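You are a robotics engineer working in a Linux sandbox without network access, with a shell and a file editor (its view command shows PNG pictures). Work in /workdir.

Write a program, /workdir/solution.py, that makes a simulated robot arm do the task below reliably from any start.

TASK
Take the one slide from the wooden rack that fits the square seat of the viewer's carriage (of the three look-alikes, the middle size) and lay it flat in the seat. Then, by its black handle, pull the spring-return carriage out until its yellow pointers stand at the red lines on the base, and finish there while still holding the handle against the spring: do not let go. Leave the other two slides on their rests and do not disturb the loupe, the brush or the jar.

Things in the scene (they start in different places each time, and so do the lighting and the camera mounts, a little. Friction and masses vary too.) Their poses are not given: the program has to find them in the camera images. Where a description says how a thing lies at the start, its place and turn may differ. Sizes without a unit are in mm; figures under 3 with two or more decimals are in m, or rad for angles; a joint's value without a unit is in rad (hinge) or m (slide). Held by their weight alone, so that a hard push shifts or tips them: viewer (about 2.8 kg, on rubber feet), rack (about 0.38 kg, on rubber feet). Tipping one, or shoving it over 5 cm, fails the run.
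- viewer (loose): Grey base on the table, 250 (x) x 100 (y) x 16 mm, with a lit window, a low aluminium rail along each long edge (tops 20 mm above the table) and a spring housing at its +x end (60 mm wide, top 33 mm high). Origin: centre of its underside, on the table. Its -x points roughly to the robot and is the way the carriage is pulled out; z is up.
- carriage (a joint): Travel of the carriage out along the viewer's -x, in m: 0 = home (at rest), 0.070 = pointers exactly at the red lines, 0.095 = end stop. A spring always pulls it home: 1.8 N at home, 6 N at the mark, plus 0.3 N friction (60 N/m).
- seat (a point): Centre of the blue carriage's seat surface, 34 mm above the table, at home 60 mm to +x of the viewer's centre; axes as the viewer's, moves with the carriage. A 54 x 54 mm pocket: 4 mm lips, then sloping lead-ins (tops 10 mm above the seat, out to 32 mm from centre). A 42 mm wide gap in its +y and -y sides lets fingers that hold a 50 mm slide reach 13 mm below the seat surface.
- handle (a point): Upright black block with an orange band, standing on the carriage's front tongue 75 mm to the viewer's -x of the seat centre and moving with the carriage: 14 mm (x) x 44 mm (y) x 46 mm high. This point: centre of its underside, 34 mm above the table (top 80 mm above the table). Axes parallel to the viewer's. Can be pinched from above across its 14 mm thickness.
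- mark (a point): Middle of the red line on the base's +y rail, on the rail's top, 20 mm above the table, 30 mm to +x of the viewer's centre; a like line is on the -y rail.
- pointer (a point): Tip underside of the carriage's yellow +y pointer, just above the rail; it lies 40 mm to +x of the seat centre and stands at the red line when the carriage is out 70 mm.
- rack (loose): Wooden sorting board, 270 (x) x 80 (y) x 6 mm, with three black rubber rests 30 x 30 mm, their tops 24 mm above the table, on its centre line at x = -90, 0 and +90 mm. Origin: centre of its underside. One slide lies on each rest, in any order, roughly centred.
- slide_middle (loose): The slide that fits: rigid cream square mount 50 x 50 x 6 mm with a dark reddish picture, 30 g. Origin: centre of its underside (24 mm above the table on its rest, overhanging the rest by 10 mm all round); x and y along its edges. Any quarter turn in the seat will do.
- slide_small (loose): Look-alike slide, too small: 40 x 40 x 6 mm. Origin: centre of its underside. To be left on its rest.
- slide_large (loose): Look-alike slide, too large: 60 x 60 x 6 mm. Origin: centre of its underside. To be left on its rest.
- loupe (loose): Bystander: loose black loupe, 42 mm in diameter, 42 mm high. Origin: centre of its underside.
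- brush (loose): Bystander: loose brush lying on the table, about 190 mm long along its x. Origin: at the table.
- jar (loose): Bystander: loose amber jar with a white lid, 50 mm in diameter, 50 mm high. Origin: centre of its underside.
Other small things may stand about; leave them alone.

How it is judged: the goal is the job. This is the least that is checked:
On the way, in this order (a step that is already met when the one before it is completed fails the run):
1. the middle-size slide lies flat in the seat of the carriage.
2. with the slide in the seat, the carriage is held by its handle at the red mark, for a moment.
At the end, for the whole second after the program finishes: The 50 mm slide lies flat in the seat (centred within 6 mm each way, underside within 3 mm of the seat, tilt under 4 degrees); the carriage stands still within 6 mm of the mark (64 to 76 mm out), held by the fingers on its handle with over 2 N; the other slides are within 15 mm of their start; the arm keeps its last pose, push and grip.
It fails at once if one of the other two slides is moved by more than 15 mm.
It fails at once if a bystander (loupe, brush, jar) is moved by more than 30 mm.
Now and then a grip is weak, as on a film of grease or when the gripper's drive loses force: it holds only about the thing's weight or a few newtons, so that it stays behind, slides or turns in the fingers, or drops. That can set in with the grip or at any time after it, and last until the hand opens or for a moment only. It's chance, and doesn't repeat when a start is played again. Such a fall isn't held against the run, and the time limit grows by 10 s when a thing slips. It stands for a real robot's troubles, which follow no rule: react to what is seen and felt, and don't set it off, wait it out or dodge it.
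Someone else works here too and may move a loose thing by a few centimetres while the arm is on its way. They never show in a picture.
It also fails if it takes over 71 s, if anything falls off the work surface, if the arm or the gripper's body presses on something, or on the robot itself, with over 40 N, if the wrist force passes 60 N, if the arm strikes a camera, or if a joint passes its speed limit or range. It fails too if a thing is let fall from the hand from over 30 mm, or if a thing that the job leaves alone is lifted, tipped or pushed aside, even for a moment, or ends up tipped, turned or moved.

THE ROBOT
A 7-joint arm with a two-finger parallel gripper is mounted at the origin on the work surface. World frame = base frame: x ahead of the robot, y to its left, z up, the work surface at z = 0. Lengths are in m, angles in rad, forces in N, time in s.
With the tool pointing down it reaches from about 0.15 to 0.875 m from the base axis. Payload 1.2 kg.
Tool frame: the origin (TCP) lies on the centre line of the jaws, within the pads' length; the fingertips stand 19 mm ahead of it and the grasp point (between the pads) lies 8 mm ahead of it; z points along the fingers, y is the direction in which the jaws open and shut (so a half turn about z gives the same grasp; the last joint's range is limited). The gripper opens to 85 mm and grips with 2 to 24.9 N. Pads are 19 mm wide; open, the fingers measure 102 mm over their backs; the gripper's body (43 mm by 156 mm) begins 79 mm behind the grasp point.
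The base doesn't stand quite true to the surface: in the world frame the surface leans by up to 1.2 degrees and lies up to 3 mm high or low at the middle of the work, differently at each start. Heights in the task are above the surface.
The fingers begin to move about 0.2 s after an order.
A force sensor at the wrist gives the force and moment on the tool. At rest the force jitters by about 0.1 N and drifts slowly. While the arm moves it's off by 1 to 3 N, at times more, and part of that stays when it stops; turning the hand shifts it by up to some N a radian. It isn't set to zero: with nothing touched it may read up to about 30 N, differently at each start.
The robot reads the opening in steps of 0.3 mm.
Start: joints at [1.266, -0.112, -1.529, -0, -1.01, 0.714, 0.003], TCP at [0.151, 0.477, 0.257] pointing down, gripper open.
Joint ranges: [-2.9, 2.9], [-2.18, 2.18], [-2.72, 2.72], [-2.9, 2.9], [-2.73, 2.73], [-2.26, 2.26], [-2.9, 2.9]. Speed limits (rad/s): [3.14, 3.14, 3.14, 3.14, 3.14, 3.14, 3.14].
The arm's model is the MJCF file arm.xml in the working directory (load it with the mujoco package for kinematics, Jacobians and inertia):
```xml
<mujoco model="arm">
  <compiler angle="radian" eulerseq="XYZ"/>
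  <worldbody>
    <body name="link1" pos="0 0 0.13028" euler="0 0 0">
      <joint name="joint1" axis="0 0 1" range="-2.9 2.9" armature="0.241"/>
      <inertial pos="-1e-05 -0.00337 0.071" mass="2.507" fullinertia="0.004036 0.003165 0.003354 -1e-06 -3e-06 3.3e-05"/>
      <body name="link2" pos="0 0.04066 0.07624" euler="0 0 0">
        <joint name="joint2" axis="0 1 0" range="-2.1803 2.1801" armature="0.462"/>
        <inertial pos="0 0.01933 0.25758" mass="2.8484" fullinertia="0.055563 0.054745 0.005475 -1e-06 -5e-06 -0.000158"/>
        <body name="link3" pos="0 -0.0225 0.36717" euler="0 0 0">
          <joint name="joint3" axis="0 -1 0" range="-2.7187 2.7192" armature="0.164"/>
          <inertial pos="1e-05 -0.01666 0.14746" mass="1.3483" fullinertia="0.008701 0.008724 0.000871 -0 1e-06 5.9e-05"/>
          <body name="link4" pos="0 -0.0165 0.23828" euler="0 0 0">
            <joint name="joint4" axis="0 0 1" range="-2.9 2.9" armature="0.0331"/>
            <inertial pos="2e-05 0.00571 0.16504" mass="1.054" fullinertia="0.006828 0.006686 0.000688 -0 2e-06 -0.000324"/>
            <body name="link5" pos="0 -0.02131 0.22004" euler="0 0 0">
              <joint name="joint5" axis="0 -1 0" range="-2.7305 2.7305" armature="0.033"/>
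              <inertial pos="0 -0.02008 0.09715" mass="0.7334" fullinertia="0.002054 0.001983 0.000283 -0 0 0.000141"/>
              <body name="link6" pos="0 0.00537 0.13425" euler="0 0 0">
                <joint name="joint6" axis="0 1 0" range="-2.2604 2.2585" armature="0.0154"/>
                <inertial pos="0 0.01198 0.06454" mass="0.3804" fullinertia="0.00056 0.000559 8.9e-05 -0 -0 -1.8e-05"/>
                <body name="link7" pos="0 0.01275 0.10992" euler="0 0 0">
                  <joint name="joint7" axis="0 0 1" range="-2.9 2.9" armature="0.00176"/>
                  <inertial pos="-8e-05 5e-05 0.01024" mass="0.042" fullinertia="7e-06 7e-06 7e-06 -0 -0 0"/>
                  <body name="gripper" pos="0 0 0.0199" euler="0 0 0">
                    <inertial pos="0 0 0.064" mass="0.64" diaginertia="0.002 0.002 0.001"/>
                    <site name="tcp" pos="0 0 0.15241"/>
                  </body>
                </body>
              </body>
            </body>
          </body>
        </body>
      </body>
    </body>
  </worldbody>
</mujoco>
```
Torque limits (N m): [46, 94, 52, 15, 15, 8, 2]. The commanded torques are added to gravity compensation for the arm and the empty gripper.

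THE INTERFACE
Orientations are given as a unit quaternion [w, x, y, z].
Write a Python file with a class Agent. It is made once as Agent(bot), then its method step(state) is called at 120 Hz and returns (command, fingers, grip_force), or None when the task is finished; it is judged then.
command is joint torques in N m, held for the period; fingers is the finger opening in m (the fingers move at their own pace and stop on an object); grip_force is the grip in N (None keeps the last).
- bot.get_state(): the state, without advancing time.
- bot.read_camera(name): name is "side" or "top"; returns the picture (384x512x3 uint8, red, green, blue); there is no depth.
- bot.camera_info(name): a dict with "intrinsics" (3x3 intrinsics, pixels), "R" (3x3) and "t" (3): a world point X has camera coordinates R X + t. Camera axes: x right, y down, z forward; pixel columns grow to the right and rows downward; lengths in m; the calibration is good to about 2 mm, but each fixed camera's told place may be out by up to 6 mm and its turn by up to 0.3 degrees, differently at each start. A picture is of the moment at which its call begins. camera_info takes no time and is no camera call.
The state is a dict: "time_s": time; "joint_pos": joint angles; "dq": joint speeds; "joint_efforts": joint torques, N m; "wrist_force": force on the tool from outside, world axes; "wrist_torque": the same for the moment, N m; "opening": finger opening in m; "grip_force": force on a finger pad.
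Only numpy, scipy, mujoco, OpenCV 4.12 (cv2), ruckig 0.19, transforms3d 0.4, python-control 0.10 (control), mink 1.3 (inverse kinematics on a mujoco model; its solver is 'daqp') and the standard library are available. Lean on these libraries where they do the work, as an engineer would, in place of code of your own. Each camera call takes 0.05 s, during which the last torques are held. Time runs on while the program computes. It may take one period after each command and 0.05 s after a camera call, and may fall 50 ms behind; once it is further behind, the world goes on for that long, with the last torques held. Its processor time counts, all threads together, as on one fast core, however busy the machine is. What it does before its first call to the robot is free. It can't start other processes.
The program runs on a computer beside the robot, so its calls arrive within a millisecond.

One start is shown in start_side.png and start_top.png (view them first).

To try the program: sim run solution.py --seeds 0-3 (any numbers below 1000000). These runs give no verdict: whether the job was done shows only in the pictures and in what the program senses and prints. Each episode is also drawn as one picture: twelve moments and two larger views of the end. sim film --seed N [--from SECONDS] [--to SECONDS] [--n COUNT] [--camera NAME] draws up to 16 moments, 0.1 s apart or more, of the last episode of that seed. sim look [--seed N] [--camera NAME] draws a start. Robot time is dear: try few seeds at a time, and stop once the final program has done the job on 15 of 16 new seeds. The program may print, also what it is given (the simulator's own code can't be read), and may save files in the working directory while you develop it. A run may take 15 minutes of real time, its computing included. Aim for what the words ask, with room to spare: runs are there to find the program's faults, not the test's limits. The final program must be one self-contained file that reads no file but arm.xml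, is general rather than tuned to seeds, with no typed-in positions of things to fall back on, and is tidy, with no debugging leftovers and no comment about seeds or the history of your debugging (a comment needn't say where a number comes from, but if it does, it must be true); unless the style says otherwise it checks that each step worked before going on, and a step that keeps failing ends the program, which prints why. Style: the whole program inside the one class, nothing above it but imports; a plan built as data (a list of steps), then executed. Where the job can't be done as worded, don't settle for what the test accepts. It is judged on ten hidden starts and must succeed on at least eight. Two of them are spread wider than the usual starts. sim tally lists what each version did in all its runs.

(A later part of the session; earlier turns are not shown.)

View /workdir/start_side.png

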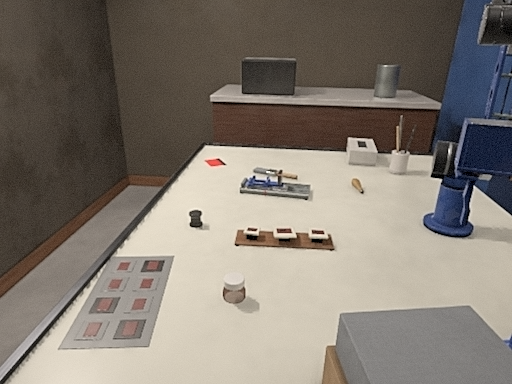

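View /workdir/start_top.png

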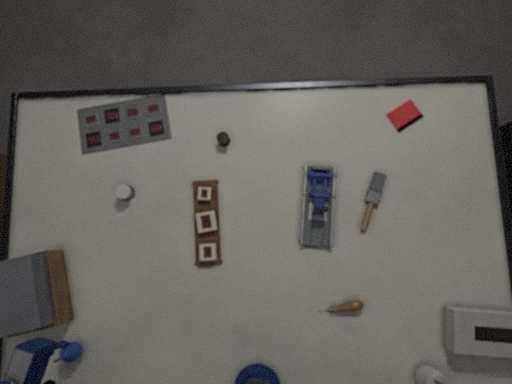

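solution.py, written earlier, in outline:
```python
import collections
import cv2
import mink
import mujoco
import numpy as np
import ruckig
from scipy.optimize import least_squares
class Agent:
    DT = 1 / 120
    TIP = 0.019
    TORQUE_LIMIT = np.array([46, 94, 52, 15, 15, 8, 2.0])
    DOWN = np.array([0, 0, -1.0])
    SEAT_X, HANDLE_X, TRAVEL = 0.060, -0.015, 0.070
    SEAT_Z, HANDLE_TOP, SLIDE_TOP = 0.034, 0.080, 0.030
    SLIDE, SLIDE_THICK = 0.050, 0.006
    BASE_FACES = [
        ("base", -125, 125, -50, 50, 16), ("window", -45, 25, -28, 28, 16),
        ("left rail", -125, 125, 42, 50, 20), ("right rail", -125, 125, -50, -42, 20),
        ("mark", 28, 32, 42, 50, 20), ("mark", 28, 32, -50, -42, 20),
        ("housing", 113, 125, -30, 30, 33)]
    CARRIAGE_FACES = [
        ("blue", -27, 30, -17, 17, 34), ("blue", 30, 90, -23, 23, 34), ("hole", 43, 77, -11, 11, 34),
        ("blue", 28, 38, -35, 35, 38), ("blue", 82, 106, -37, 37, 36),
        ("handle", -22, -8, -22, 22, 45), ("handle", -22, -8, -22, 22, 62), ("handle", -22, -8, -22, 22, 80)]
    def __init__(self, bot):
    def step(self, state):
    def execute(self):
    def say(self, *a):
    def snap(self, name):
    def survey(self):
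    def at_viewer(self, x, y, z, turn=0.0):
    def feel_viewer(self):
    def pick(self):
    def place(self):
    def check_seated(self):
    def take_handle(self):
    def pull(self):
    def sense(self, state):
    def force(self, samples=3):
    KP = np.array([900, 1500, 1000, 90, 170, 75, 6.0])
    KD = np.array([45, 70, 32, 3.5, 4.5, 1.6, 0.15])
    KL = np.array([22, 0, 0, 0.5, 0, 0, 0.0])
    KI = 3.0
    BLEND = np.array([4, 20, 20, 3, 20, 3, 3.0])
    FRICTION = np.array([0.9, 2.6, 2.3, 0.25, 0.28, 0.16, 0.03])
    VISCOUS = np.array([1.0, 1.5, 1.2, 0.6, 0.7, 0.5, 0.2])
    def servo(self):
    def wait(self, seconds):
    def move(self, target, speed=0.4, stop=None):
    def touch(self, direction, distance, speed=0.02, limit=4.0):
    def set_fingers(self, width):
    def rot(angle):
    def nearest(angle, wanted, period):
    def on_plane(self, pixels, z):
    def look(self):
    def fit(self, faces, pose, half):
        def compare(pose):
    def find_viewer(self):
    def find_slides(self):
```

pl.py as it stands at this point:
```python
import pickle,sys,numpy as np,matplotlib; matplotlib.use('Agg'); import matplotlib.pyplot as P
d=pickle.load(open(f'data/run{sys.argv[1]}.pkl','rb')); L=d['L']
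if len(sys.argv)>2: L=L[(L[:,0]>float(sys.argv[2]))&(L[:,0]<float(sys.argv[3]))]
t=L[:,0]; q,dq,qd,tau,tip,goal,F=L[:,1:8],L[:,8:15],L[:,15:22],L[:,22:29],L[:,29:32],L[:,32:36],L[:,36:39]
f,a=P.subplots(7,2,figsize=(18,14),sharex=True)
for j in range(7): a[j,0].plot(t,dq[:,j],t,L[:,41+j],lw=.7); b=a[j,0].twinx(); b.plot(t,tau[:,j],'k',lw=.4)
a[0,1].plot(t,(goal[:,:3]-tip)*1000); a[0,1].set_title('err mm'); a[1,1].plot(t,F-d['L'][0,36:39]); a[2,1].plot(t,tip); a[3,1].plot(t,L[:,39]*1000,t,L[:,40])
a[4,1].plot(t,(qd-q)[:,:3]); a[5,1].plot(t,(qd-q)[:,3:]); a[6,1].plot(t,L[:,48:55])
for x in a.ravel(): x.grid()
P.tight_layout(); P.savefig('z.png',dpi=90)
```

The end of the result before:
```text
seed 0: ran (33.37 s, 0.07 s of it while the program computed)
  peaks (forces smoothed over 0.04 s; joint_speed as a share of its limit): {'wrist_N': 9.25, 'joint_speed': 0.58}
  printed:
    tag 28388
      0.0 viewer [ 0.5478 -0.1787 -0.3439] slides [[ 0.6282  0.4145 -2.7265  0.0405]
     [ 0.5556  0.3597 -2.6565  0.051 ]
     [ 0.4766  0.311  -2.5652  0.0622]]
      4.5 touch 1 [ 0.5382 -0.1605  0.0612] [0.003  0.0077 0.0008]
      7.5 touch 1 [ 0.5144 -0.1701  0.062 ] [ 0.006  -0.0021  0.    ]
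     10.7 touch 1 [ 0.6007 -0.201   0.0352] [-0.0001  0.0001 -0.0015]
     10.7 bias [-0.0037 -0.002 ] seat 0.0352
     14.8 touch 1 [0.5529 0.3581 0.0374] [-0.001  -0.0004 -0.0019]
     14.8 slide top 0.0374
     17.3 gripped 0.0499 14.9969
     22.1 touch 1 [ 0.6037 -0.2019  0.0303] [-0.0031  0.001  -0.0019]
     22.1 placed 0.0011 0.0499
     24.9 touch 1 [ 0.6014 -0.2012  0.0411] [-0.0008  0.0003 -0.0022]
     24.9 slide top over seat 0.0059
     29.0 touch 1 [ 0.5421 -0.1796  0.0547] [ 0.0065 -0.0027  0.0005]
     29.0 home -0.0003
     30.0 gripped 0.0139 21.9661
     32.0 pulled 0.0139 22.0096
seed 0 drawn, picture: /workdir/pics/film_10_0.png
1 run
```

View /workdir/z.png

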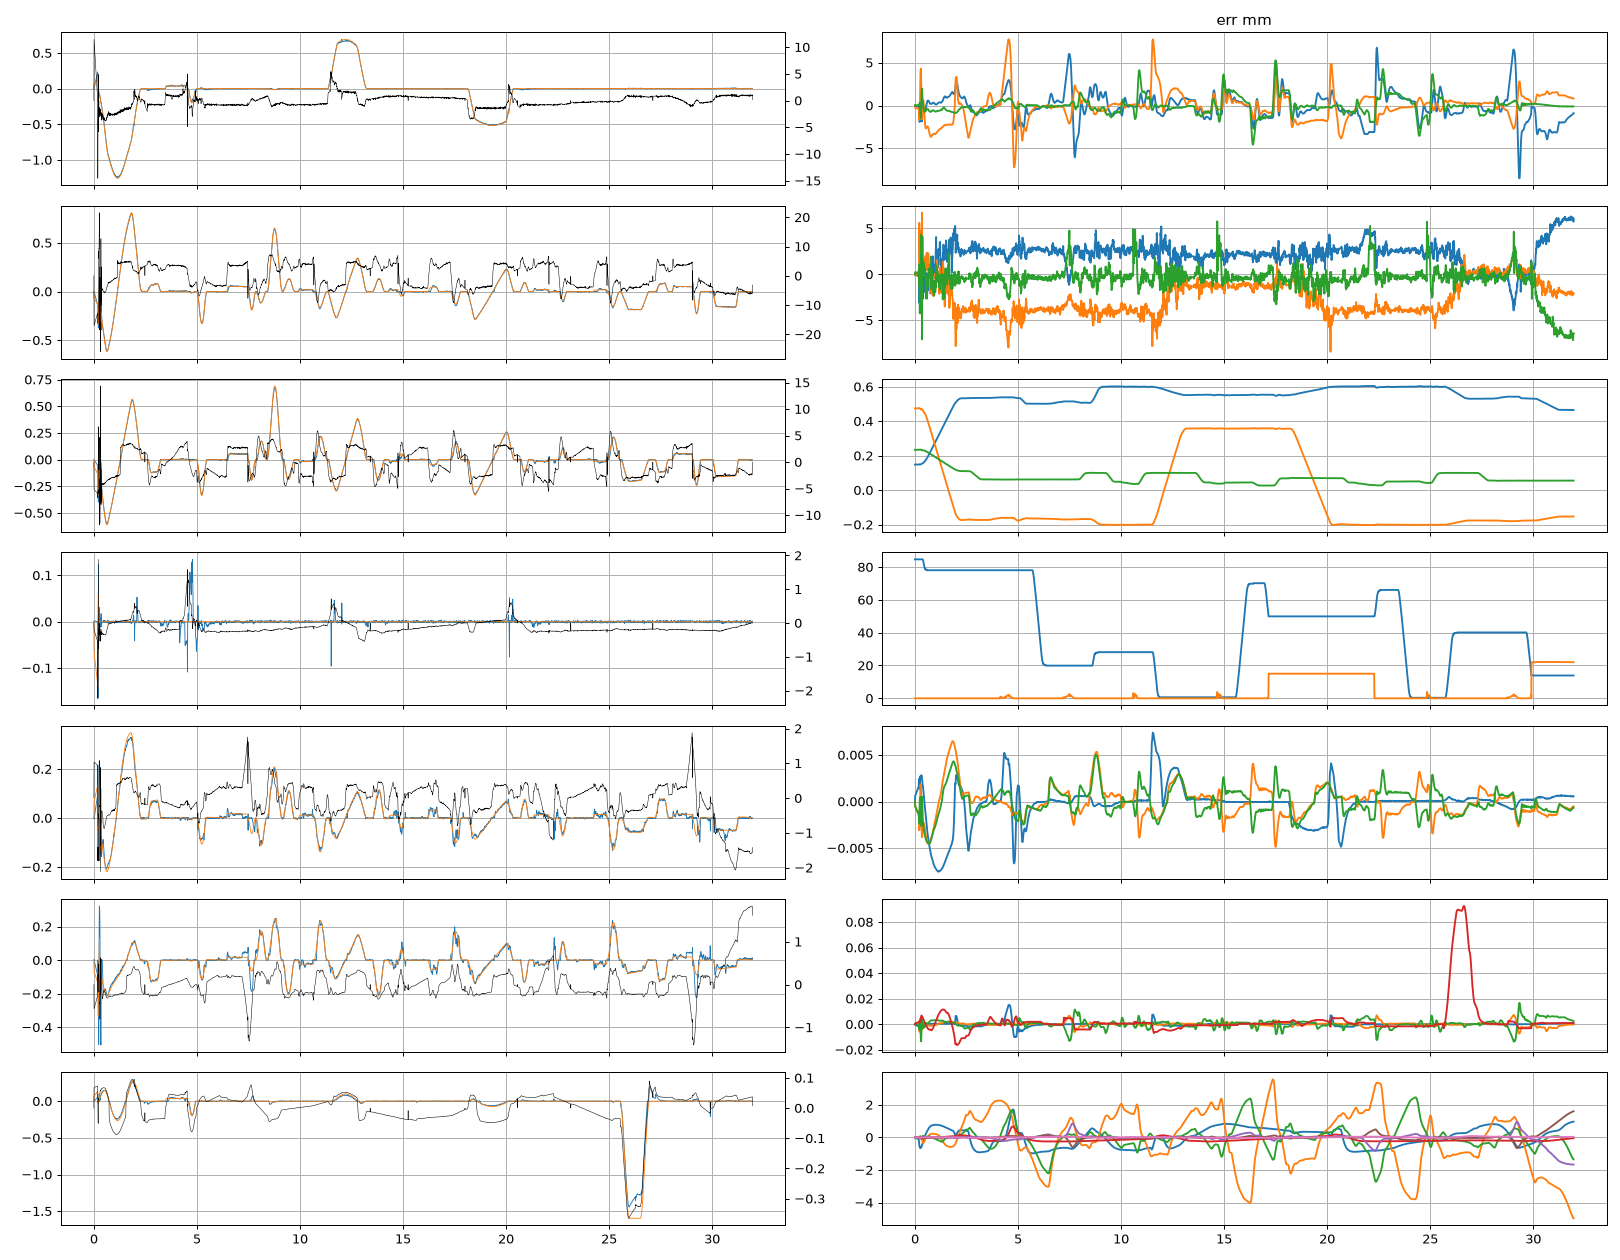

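```bash
cd /workdir; cat > sn.py <<'E'
import pickle,sys,numpy as np,cv2
d=pickle.load(open(f'data/run{sys.argv[1]}.pkl','rb')); O=[]
for n,t,q,o,a,b in d['S']:
    a=cv2.resize(cv2.convertScaleAbs(a[110:300,90:390],alpha=1.7),None,fx=1.6,fy=1.6,interpolation=cv2.INTER_CUBIC); b=cv2.resize(b[130:320,150:400],None,fx=1.6,fy=1.6,interpolation=cv2.INTER_CUBIC)
    x=np.hstack([a,b]); cv2.putText(x,f'{n} {t:.1f}',(5,20),0,.7,(255,0,0),2); O.append(x)
if len(O)%2: O.append(O[0]*0)
cv2.imwrite('z.png',np.vstack([np.hstack(O[i:i+2]) for i in range(0,len(O),2)])[...,::-1])
E
python sn.py 28388
```

View /workdir/z.png

View /workdir/pics/film_10_0.png

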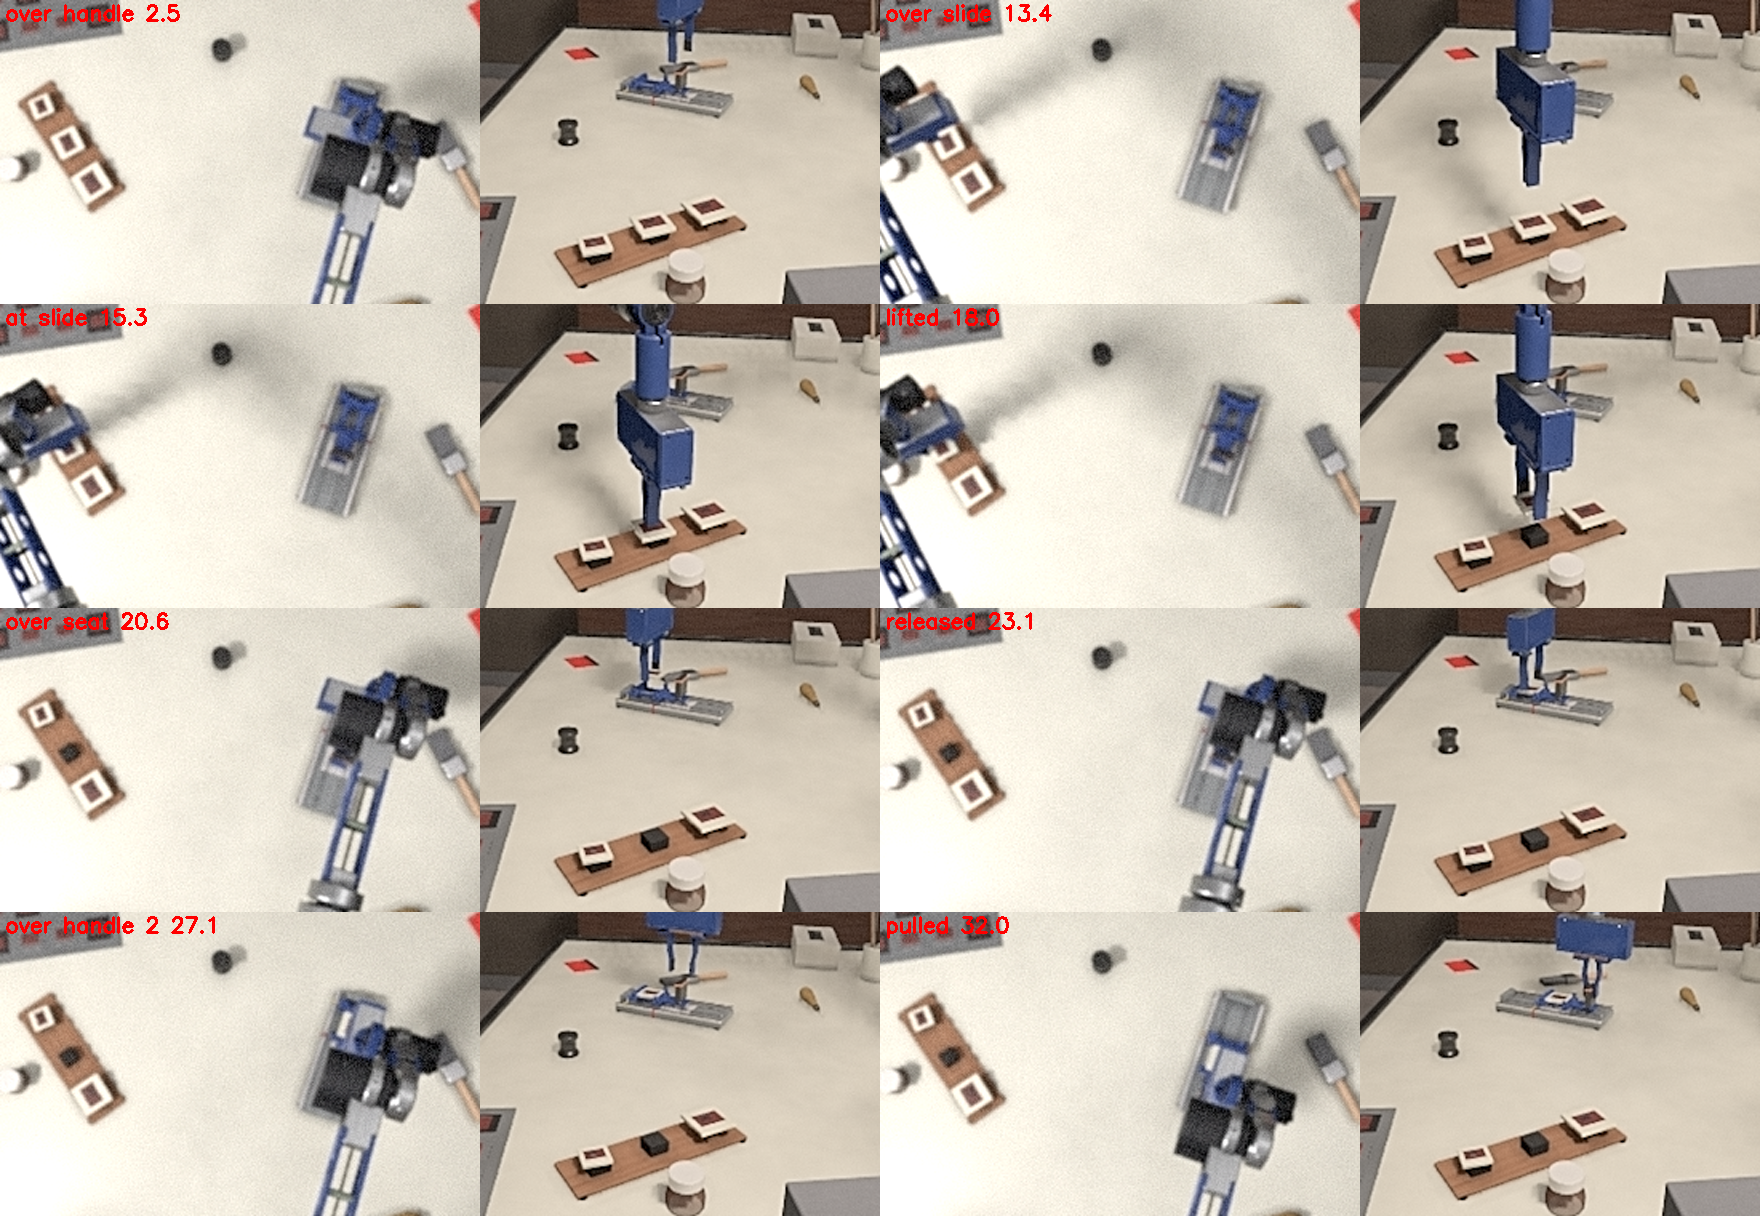

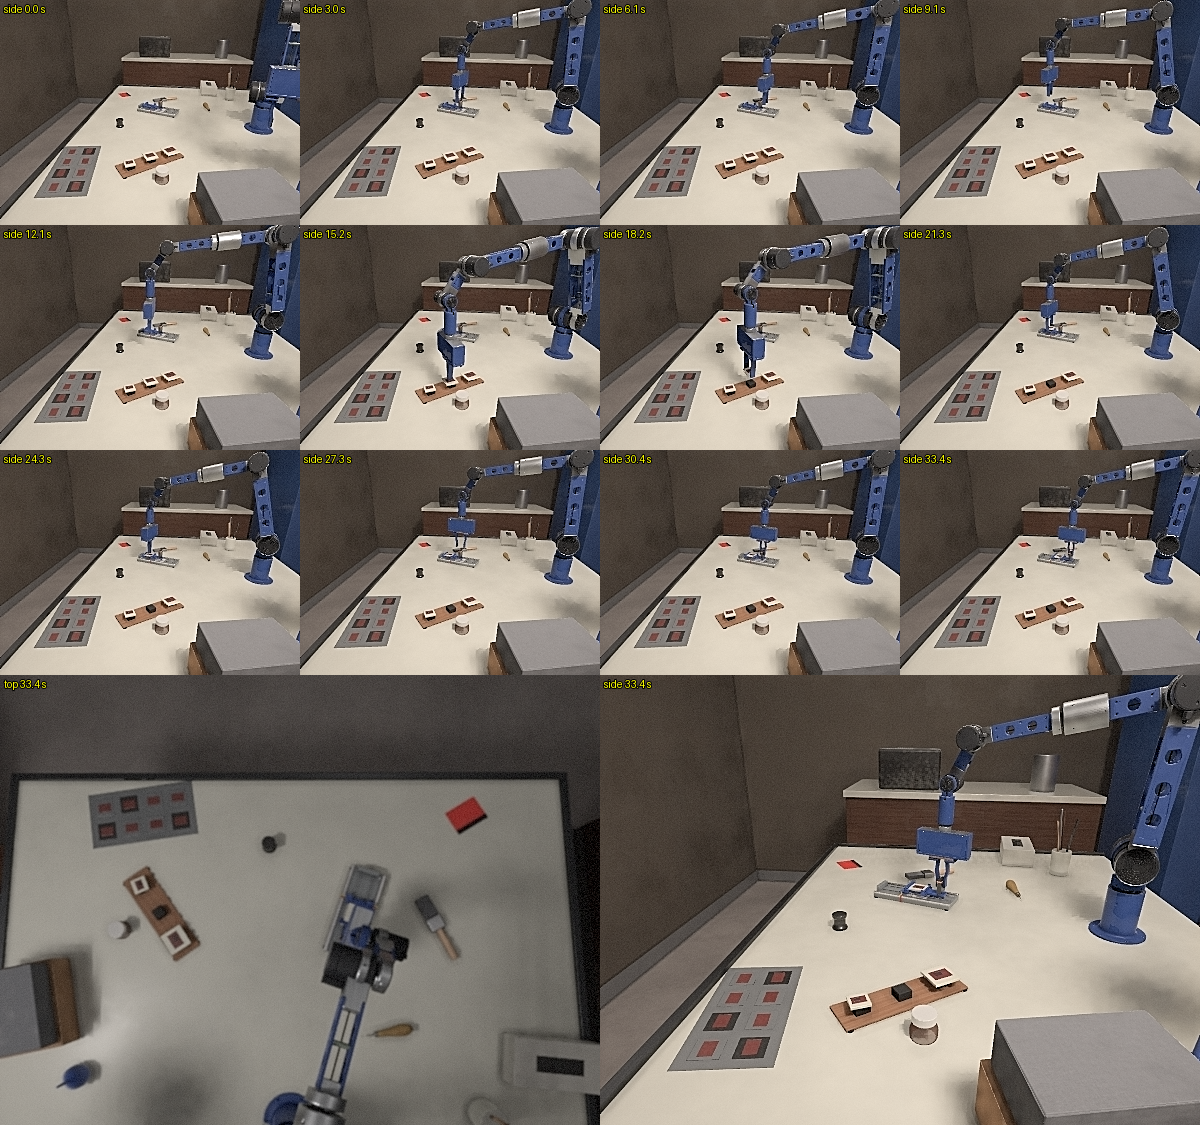

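```bash
cd /workdir; python pl.py 28388 14 25; cp z.png z2.png; cat > zz.py <<'E'
import pickle,sys,numpy as np,cv2,mujoco
d=pickle.load(open(f'data/run{sys.argv[1]}.pkl','rb')); O=[]
m=mujoco.MjModel.from_xml_path('arm.xml'); D=mujoco.MjData(m); c=d['cams']['side']
for n,t,q,o,a,b in d['S']:
    D.qpos[:]=q; mujoco.mj_forward(m,D); R=D.site_xmat[0].reshape(3,3); tip=D.site_xpos[0]+.019*R[:,2]
    p=c['intrinsics']@(c['R']@tip+c['t']); p=p[:2]/p[2]
    x=cv2.resize(cv2.getRectSubPix(b,(70,70),tuple(map(float,p))),None,fx=6,fy=6,interpolation=cv2.INTER_CUBIC); cv2.circle(x,(210,210),3,(0,255,0)); cv2.putText(x,f'{n}',(5,20),0,.7,(255,0,0),2); O.append(x)
while len(O)%4: O.append(O[0]*0)
cv2.imwrite('z.png',np.vstack([np.hstack(O[i:i+4]) for i in range(0,len(O),4)])[...,::-1])
E
python zz.py 28388
```

View /workdir/z.png

View /workdir/z2.png

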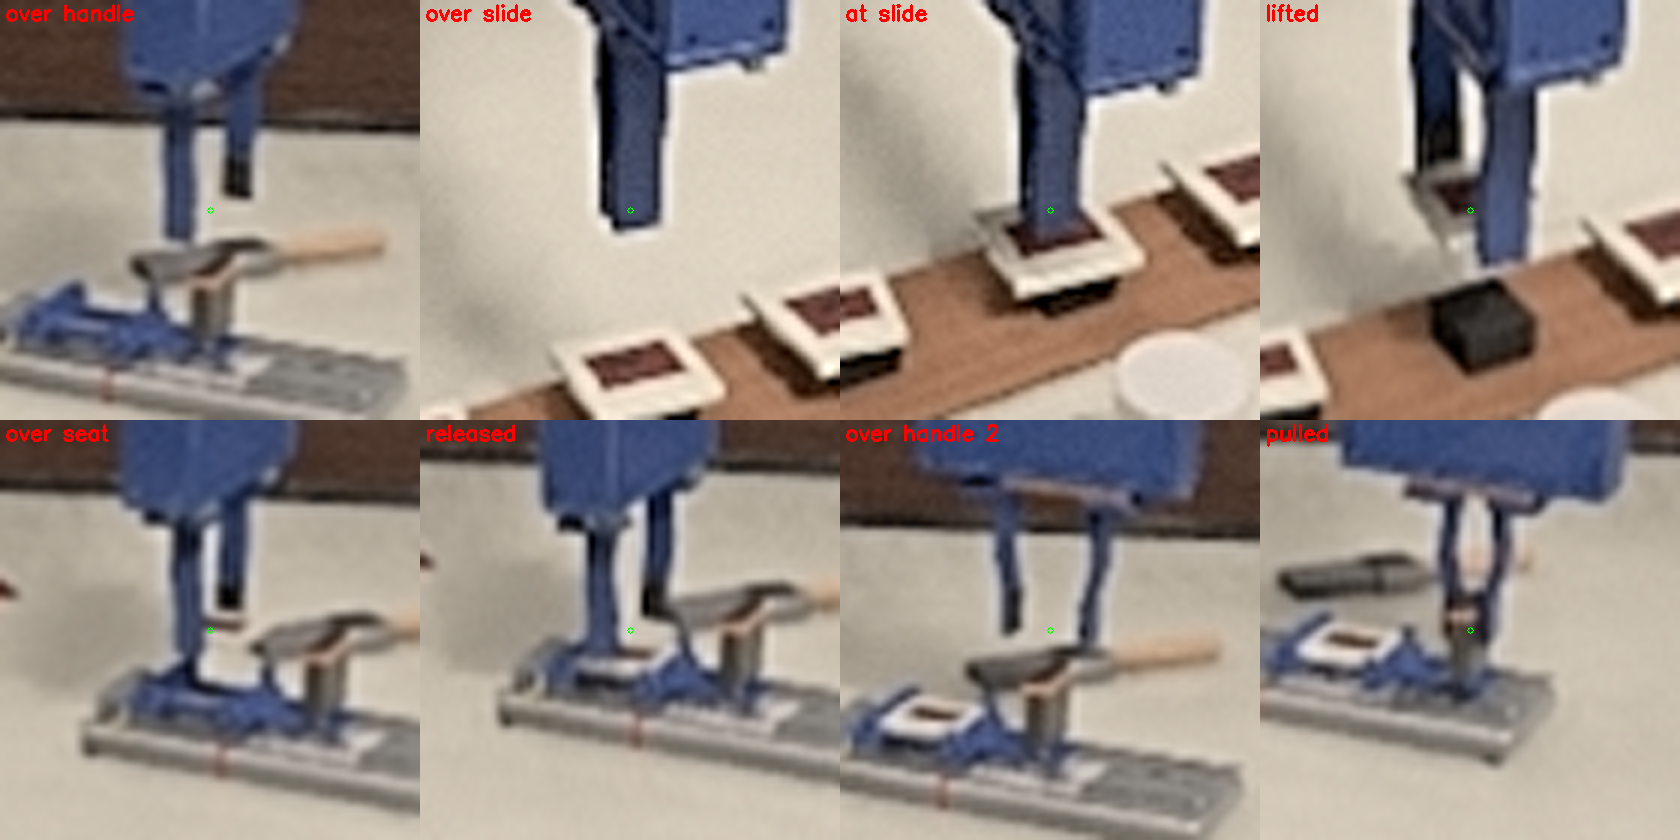

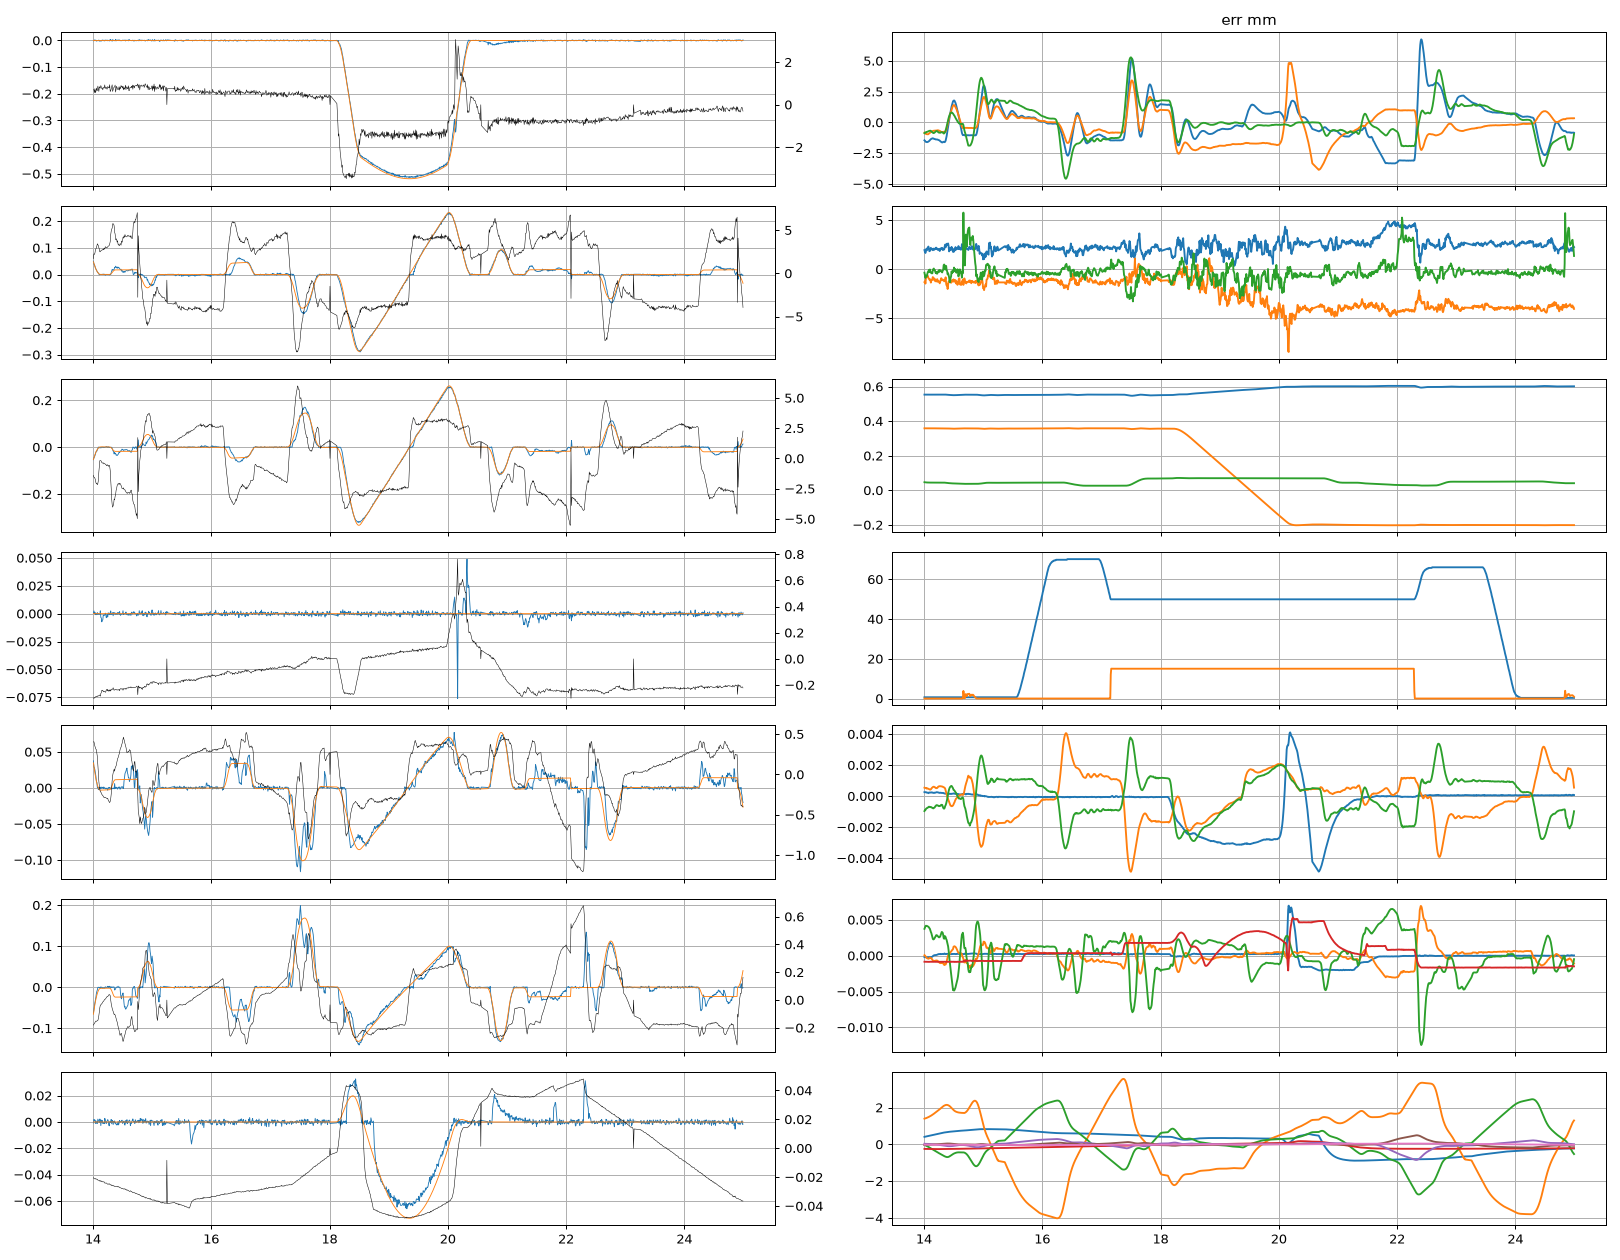

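```bash
cd /workdir; cat > cmp.py <<'E'
import pickle,numpy as np,cv2,mujoco
from solution import Agent
np.set_printoptions(precision=1,suppress=True,linewidth=200)
class B:
    def __init__(s,d): s.d=d;s.i=0
    def camera_info(s,n): return s.d['info'][n]
    def get_state(s): return dict(time_s=0,joint_pos=[1.266,-.112,-1.529,0,-1.01,.714,.003],dq=np.zeros(7),wrist_force=np.zeros(3),opening=.08,grip_force=0)
    def read_camera(s,n): s.i+=1; return s.d[n][s.i%4]
if __name__=='__main__':
  for i in range(8):
    d=pickle.load(open(f'data/cap{i:02d}.pkl','rb')); a=Agent(B(d)); list(a.look()); v=a.find_viewer(); sl=a.find_slides()
    im=np.mean(d['side'],0).astype('f4'); c=d['info']['side']
    def cen(X,r,f):
        p=c['intrinsics']@(c['R']@X+c['t']); dep=p[2]; p0=p=p[:2]/p[2]
        for _ in range(4):
            x=cv2.getRectSubPix(im,(2*r[0]+1,2*r[1]+1),tuple(map(float,p))); w=f(x); yy,xx=np.mgrid[-r[1]:r[1]+1,-r[0]:r[0]+1]
            p=p+[(w*xx).sum()/w.sum(),(w*yy).sum()/w.sum()]
        return (p-p0)*dep/360*1000
    red=lambda x:np.maximum((x[...,0]-x[...,1])-0.4*(x[...,0]-x[...,1]).max(),0)
    pic=lambda x:np.maximum(150-x[...,1],0)
    o=[cen(np.r_[v[:2]+a.rot(v[2])@[.03,.05],.016],(4,4),red)]
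    for s in sl: o.append(cen(np.r_[s[:2],.03],(int(s[3]*170),3),pic))
    print(i,*o,np.array([v[1]]+[s[1] for s in sl])*1000, np.array([s[0] for s in sl])*1000)
  d=pickle.load(open('data/run28388.pkl','rb')); L=d['L']; t=L[:,0]; q,dq,tau=L[:,1:8],L[:,8:15],L[:,22:29]
  m=mujoco.MjModel.from_xml_path('arm.xml'); D=mujoco.MjData(m)
  from scipy.ndimage import gaussian_filter1d as g
  acc=g(np.gradient(dq,t,axis=0),3,axis=0); ID=[];G=[]
  for i in range(len(t)):
    D.qpos[:]=q[i];D.qvel[:]=0;D.qacc[:]=0;mujoco.mj_inverse(m,D);G.append(D.qfrc_inverse.copy());D.qvel[:]=dq[i];D.qacc[:]=acc[i];mujoco.mj_inverse(m,D);ID.append(D.qfrc_inverse-G[-1])
  G=np.array(G); r=g(tau,3,axis=0)-np.array(ID); np.set_printoptions(precision=3)
  for j in (0,1,2,4,5,6):
    k=(abs(dq[:,j])>.03)&(t>.6)&(t<28); s=np.sign(dq[k,j]); A=np.c_[s,s*abs(G[k,j]),dq[k,j],G[k,j],s*0+1]
    if j in(0,6): A[:,1]=A[:,3]=0
    x=np.linalg.lstsq(A,r[k,j],rcond=None)[0]; print(j,x,(A@x-r[k,j]).std(),G[k,j].min(),G[k,j].max())
E
python cmp.py
```

```text
0 [-2.6  3.6] [1.6 2.8] [ 0.6 -0.6] [0.9 1. ] [-161.8  179.8  163.8  173.2] [449.1 626.  537.2]
1 [-3.9  2.4] [-5.2 -5.2] [-3.3 -1.9] [-4.1 -3.6] [  5.5 257.8 186.3 225.6] [438.9 601.3 521.6]
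2 [4.  9.8] [ 8.2 -5.3] [ 7.4 -4.6] [ 5.9 -4.3] [-178.7  414.5  359.7  311.1] [628.2 555.6 476.6]
3 [-3.6 12.8] [-0.1  1.4] [-0.  1.] [-0.8  1.2] [-111.3  255.3  239.7  271.1] [520.4 612.8 430.4]
4 [-0.1  1.6] [-1.6 -2.8] [-1.6 -2. ] [-1.6 -3.4] [-99.9 196.4 205.6 178.2] [520.7 610.6 436.2]
5 [-2.5  7.7] [ 0.2 -3.3] [-0.9 -2. ] [-1.1 -0.8] [-152.4  237.2  179.1  120.9] [506.6 578.5 646.6]
6 [-5.3  4.9] [-3.8  1.1] [-4.3 -0.2] [-4.6  2.8] [-111.6  263.8  275.9  250.5] [532.1 445.7 624. ]
7 [-6.5  4.4] [-4.  -0.9] [-4.4 -2.7] [-3.8 -2. ] [-153.9  114.1  166.   138. ] [400.2 574.6 483.9]
0 [0.899 0.    1.123 0.    0.086] 0.4387572401326923 0.0 0.0
1 [1.743 0.101 1.571 0.019 0.348] 0.22946480911257738 -23.363984155425495 -5.670814356877665
2 [ 2.094  0.034  1.306 -0.299  4.557] 0.19948394826875168 14.836289339036904 15.41221554931115
4 [ 0.232  0.066  0.754 -0.14   0.166] 0.0610744978568036 0.9933387579671153 1.2914614312572015
5 [  0.145   1.58    1.157 -12.297  -0.021] 0.1033413655424659 -0.025995674774377253 0.02981438373605716
6 [0.034 0.    0.225 0.    0.001] 0.006534861618335367 -3.369033945051225e-07 4.468942294902356e-07
```

```bash
cd /workdir; cat > v3.py <<'E'
import pickle,numpy as np,cv2
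from cmp import *
import matplotlib; matplotlib.use('Agg'); import matplotlib.pyplot as P
f,ax=P.subplots(3,2,figsize=(20,14)); Q={z:[] for z in(.018,.034)}
for i in range(8):
    d=pickle.load(open(f'data/cap{i:02d}.pkl','rb')); a=Agent(B(d)); list(a.look()); v=a.find_viewer(); I=d['info']['top']
    for z in Q:
        u,w=np.meshgrid(np.arange(-140,140.1,.5)/1e3,np.arange(-60,60.1,.5)/1e3)
        X=np.dstack([np.dstack([u,w])@a.rot(v[2]).T+v[:2],z+0*u]); p=(X@I['R'].T+I['t'])@I['intrinsics'].T; p=(p[...,:2]/p[...,2:]).astype('f4')
        Q[z].append(cv2.remap(a.image,p[...,0],p[...,1],cv2.INTER_CUBIC))
x=np.arange(-140,140.1,.5); y=np.arange(-60,60.1,.5)
A=np.mean(Q[.018],0); C=np.mean(Q[.034],0)
for k,M in enumerate((A,C)): ax[0,k].imshow(np.clip(M,0,1),extent=[-140,140,-60,60],origin='lower'); ax[0,k].set_xticks(range(-140,141,10)); ax[0,k].set_yticks(range(-60,61,10))
for q in Q[.018]:
    r=(q[...,0]-q[...,1])[(abs(y)>44)&(abs(y)<52)].mean(0); ax[1,0].plot(x,r); k=abs(x-30)<10; w=np.maximum(r[k]-r[k].min()-.3*np.ptp(r[k]),0); print((w@x[k]/w.sum()).round(1))
    ax[1,1].plot(x,q[abs(y)<30].mean((0,2))); ax[2,0].plot(y,q[:,(x>-110)&(x<-55)].mean((1,2)))
for q in Q[.034]: ax[2,1].plot(x,(q[...,2]-q[...,0])[abs(y)<15].mean(0))
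for b in ax[1:].ravel(): b.grid()
P.tight_layout(); P.savefig('z.png',dpi=90)
E
python v3.py
```

View /workdir/z.png

```text
33.1
31.6
31.3
32.5
30.0
31.2
29.9
32.0
```

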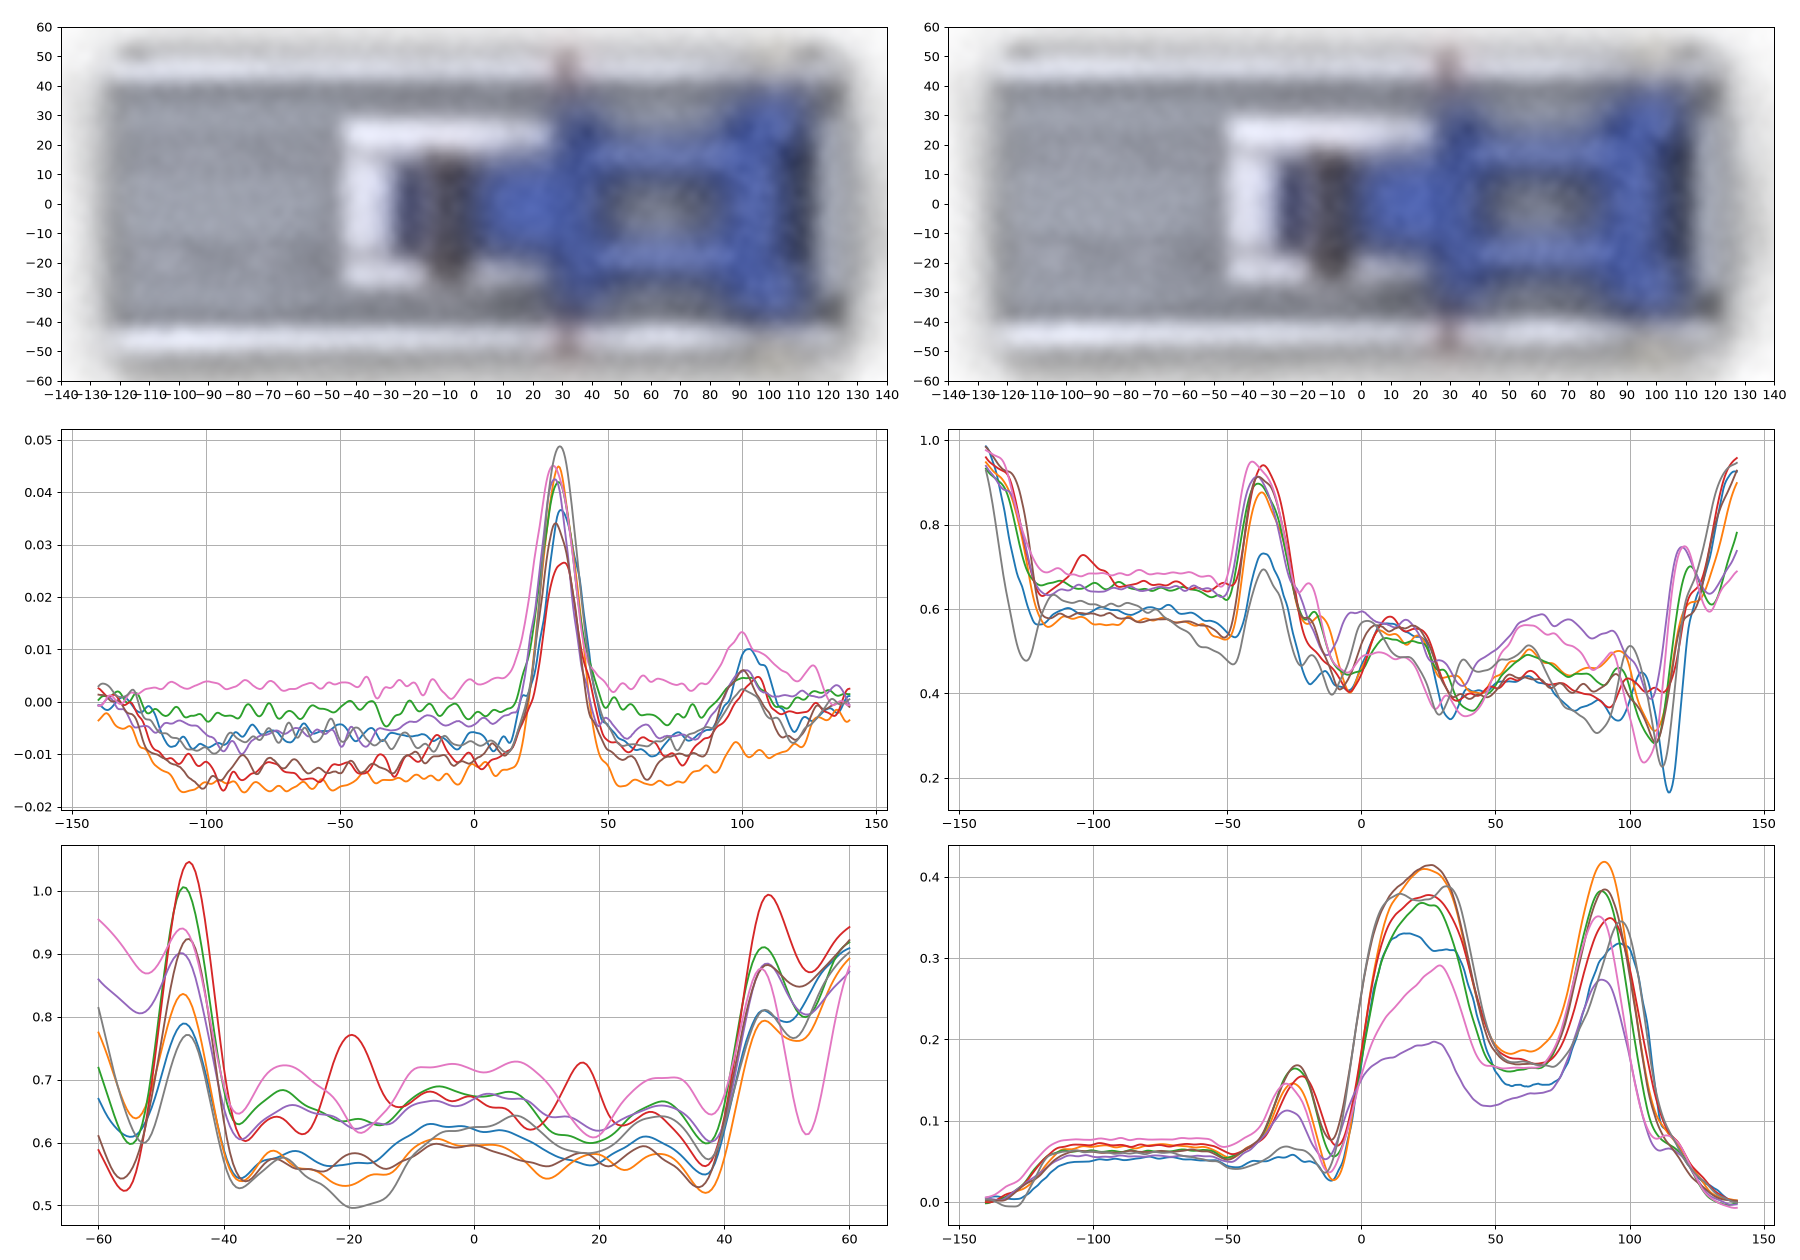

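```bash
cd /workdir; cat > v4.py <<'E'
import pickle,numpy as np,cv2
from cmp import *
from scipy.optimize import least_squares
mk=[33.1,31.6,31.3,32.5,30.0,31.2,29.9,32.0]; A=[];V=[]
for i in range(8):
    d=pickle.load(open(f'data/cap{i:02d}.pkl','rb')); a=Agent(B(d)); list(a.look()); v=a.find_viewer(); v[:2]+=a.rot(v[2])[:,0]*(mk[i]-30.2)/1e3; A.append(a);V.append(v)
def F(g):
    return [("base",-125,125,-50,50,16),("window",g[0],g[1],-g[2],g[2],16),("left rail",-125,125,g[17],50,20),("right rail",-125,125,-50,-g[17],20),("mark",28,32,42,50,20),("mark",28,32,-50,-42,20),("gap",g[10],g[3],-36,36,25),("housing",g[3],125,-30,30,33),
    ("tongue",g[4],30,-g[5],g[5],34),("seat",30,90,-g[6],g[6],34),("hole",g[7],g[8],-g[9],g[9],34),("front wall",g[11],g[12],-g[13],g[13],38),("rear wall",g[14],g[15],-g[16],g[16],36),
    ("handle",-22,-8,-22,22,45),("handle",-22,-8,-22,22,62),("handle",-22,-8,-22,22,80)]
def res(a,pose,faces):
    near=np.flatnonzero(np.all(abs((a.ground-pose[:2])@a.rot(pose[2]))<(.12,.05),1)); seen=a.image.reshape(-1,3)[near]; foot=a.on_plane(a.pixels[near],0); sl=a.on_plane(a.pixels[near],1.)-foot
    R=a.rot(pose[2]); fl=((foot-pose[:2])@R).T*1e3; le=(sl@R).T; names=list(dict.fromkeys(['a']+[f[0] for f in faces])); C=np.zeros((len(names),len(near))); C[0]=1
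    for n,x0,x1,y0,y1,z in faces:
        u,v=fl+le*z; e=np.tanh(np.array([u-x0,u-x1,v-y0,v-y1])/3.5); m=(e[0]-e[1])*(e[2]-e[3])/4; C*=1-m; C[names.index(n)]+=m
    col=np.linalg.solve(C@C.T+1e-3*np.eye(len(C)),C@seen); return ((C.T@col-seen)@(2.5*np.eye(3)-.5)).ravel()
g0=np.array([-46,24,28,113,-28,17,23,43,77,11,104,26,38,35,82,104,37,42.])
g=least_squares(lambda g:np.concatenate([res(a,v,F(g)) for a,v in zip(A,V)]+[.3*(g-g0)]),g0,max_nfev=15).x; print(g); g=g.round().astype(int).tolist(); print(F(g))
for a,v in zip(A,V):
    p,r,c=a.fit(lambda p:F(g),v+[.004,.002,.03],(.12,.05)); print((p-v)[:2]@a.rot(v[2])*1e3,round((p-v)[2]*57.3,2),round(r,3))
E
python v4.py
```

```text
[-45.6  18.8  27.9 113.9 -30.   18.   27.5  42.2  77.8   9.2 101.9  23.   40.7  35.2  79.7 102.7  38.8  43.4]
[('base', -125, 125, -50, 50, 16), ('window', -46, 19, -28, 28, 16), ('left rail', -125, 125, 43, 50, 20), ('right rail', -125, 125, -50, -43, 20), ('mark', 28, 32, 42, 50, 20), ('mark', 28, 32, -50, -42, 20), ('gap', 102, 114, -36, 36, 25), ('housing', 114, 125, -30, 30, 33), ('tongue', -30, 30, -18, 18, 34), ('seat', 30, 90, -28, 28, 34), ('hole', 42, 78, -9, 9, 34), ('front wall', 23, 41, -35, 35, 38), ('rear wall', 80, 103, -39, 39, 36), ('handle', -22, -8, -22, 22, 45), ('handle', -22, -8, -22, 22, 62), ('handle', -22, -8, -22, 22, 80)]
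[-0.3 -0.1] 0.08 0.095
[-0.4 -0. ] 0.04 0.076
[-0.6  0. ] 0.08 0.085
[-0.8  0.2] 0.14 0.107
[0.5 0.1] 0.03 0.049
[0.2 0. ] 0.06 0.085
[-0.4 -0.1] -0.02 0.079
[-0.6 -0. ] -0.02 0.094
```

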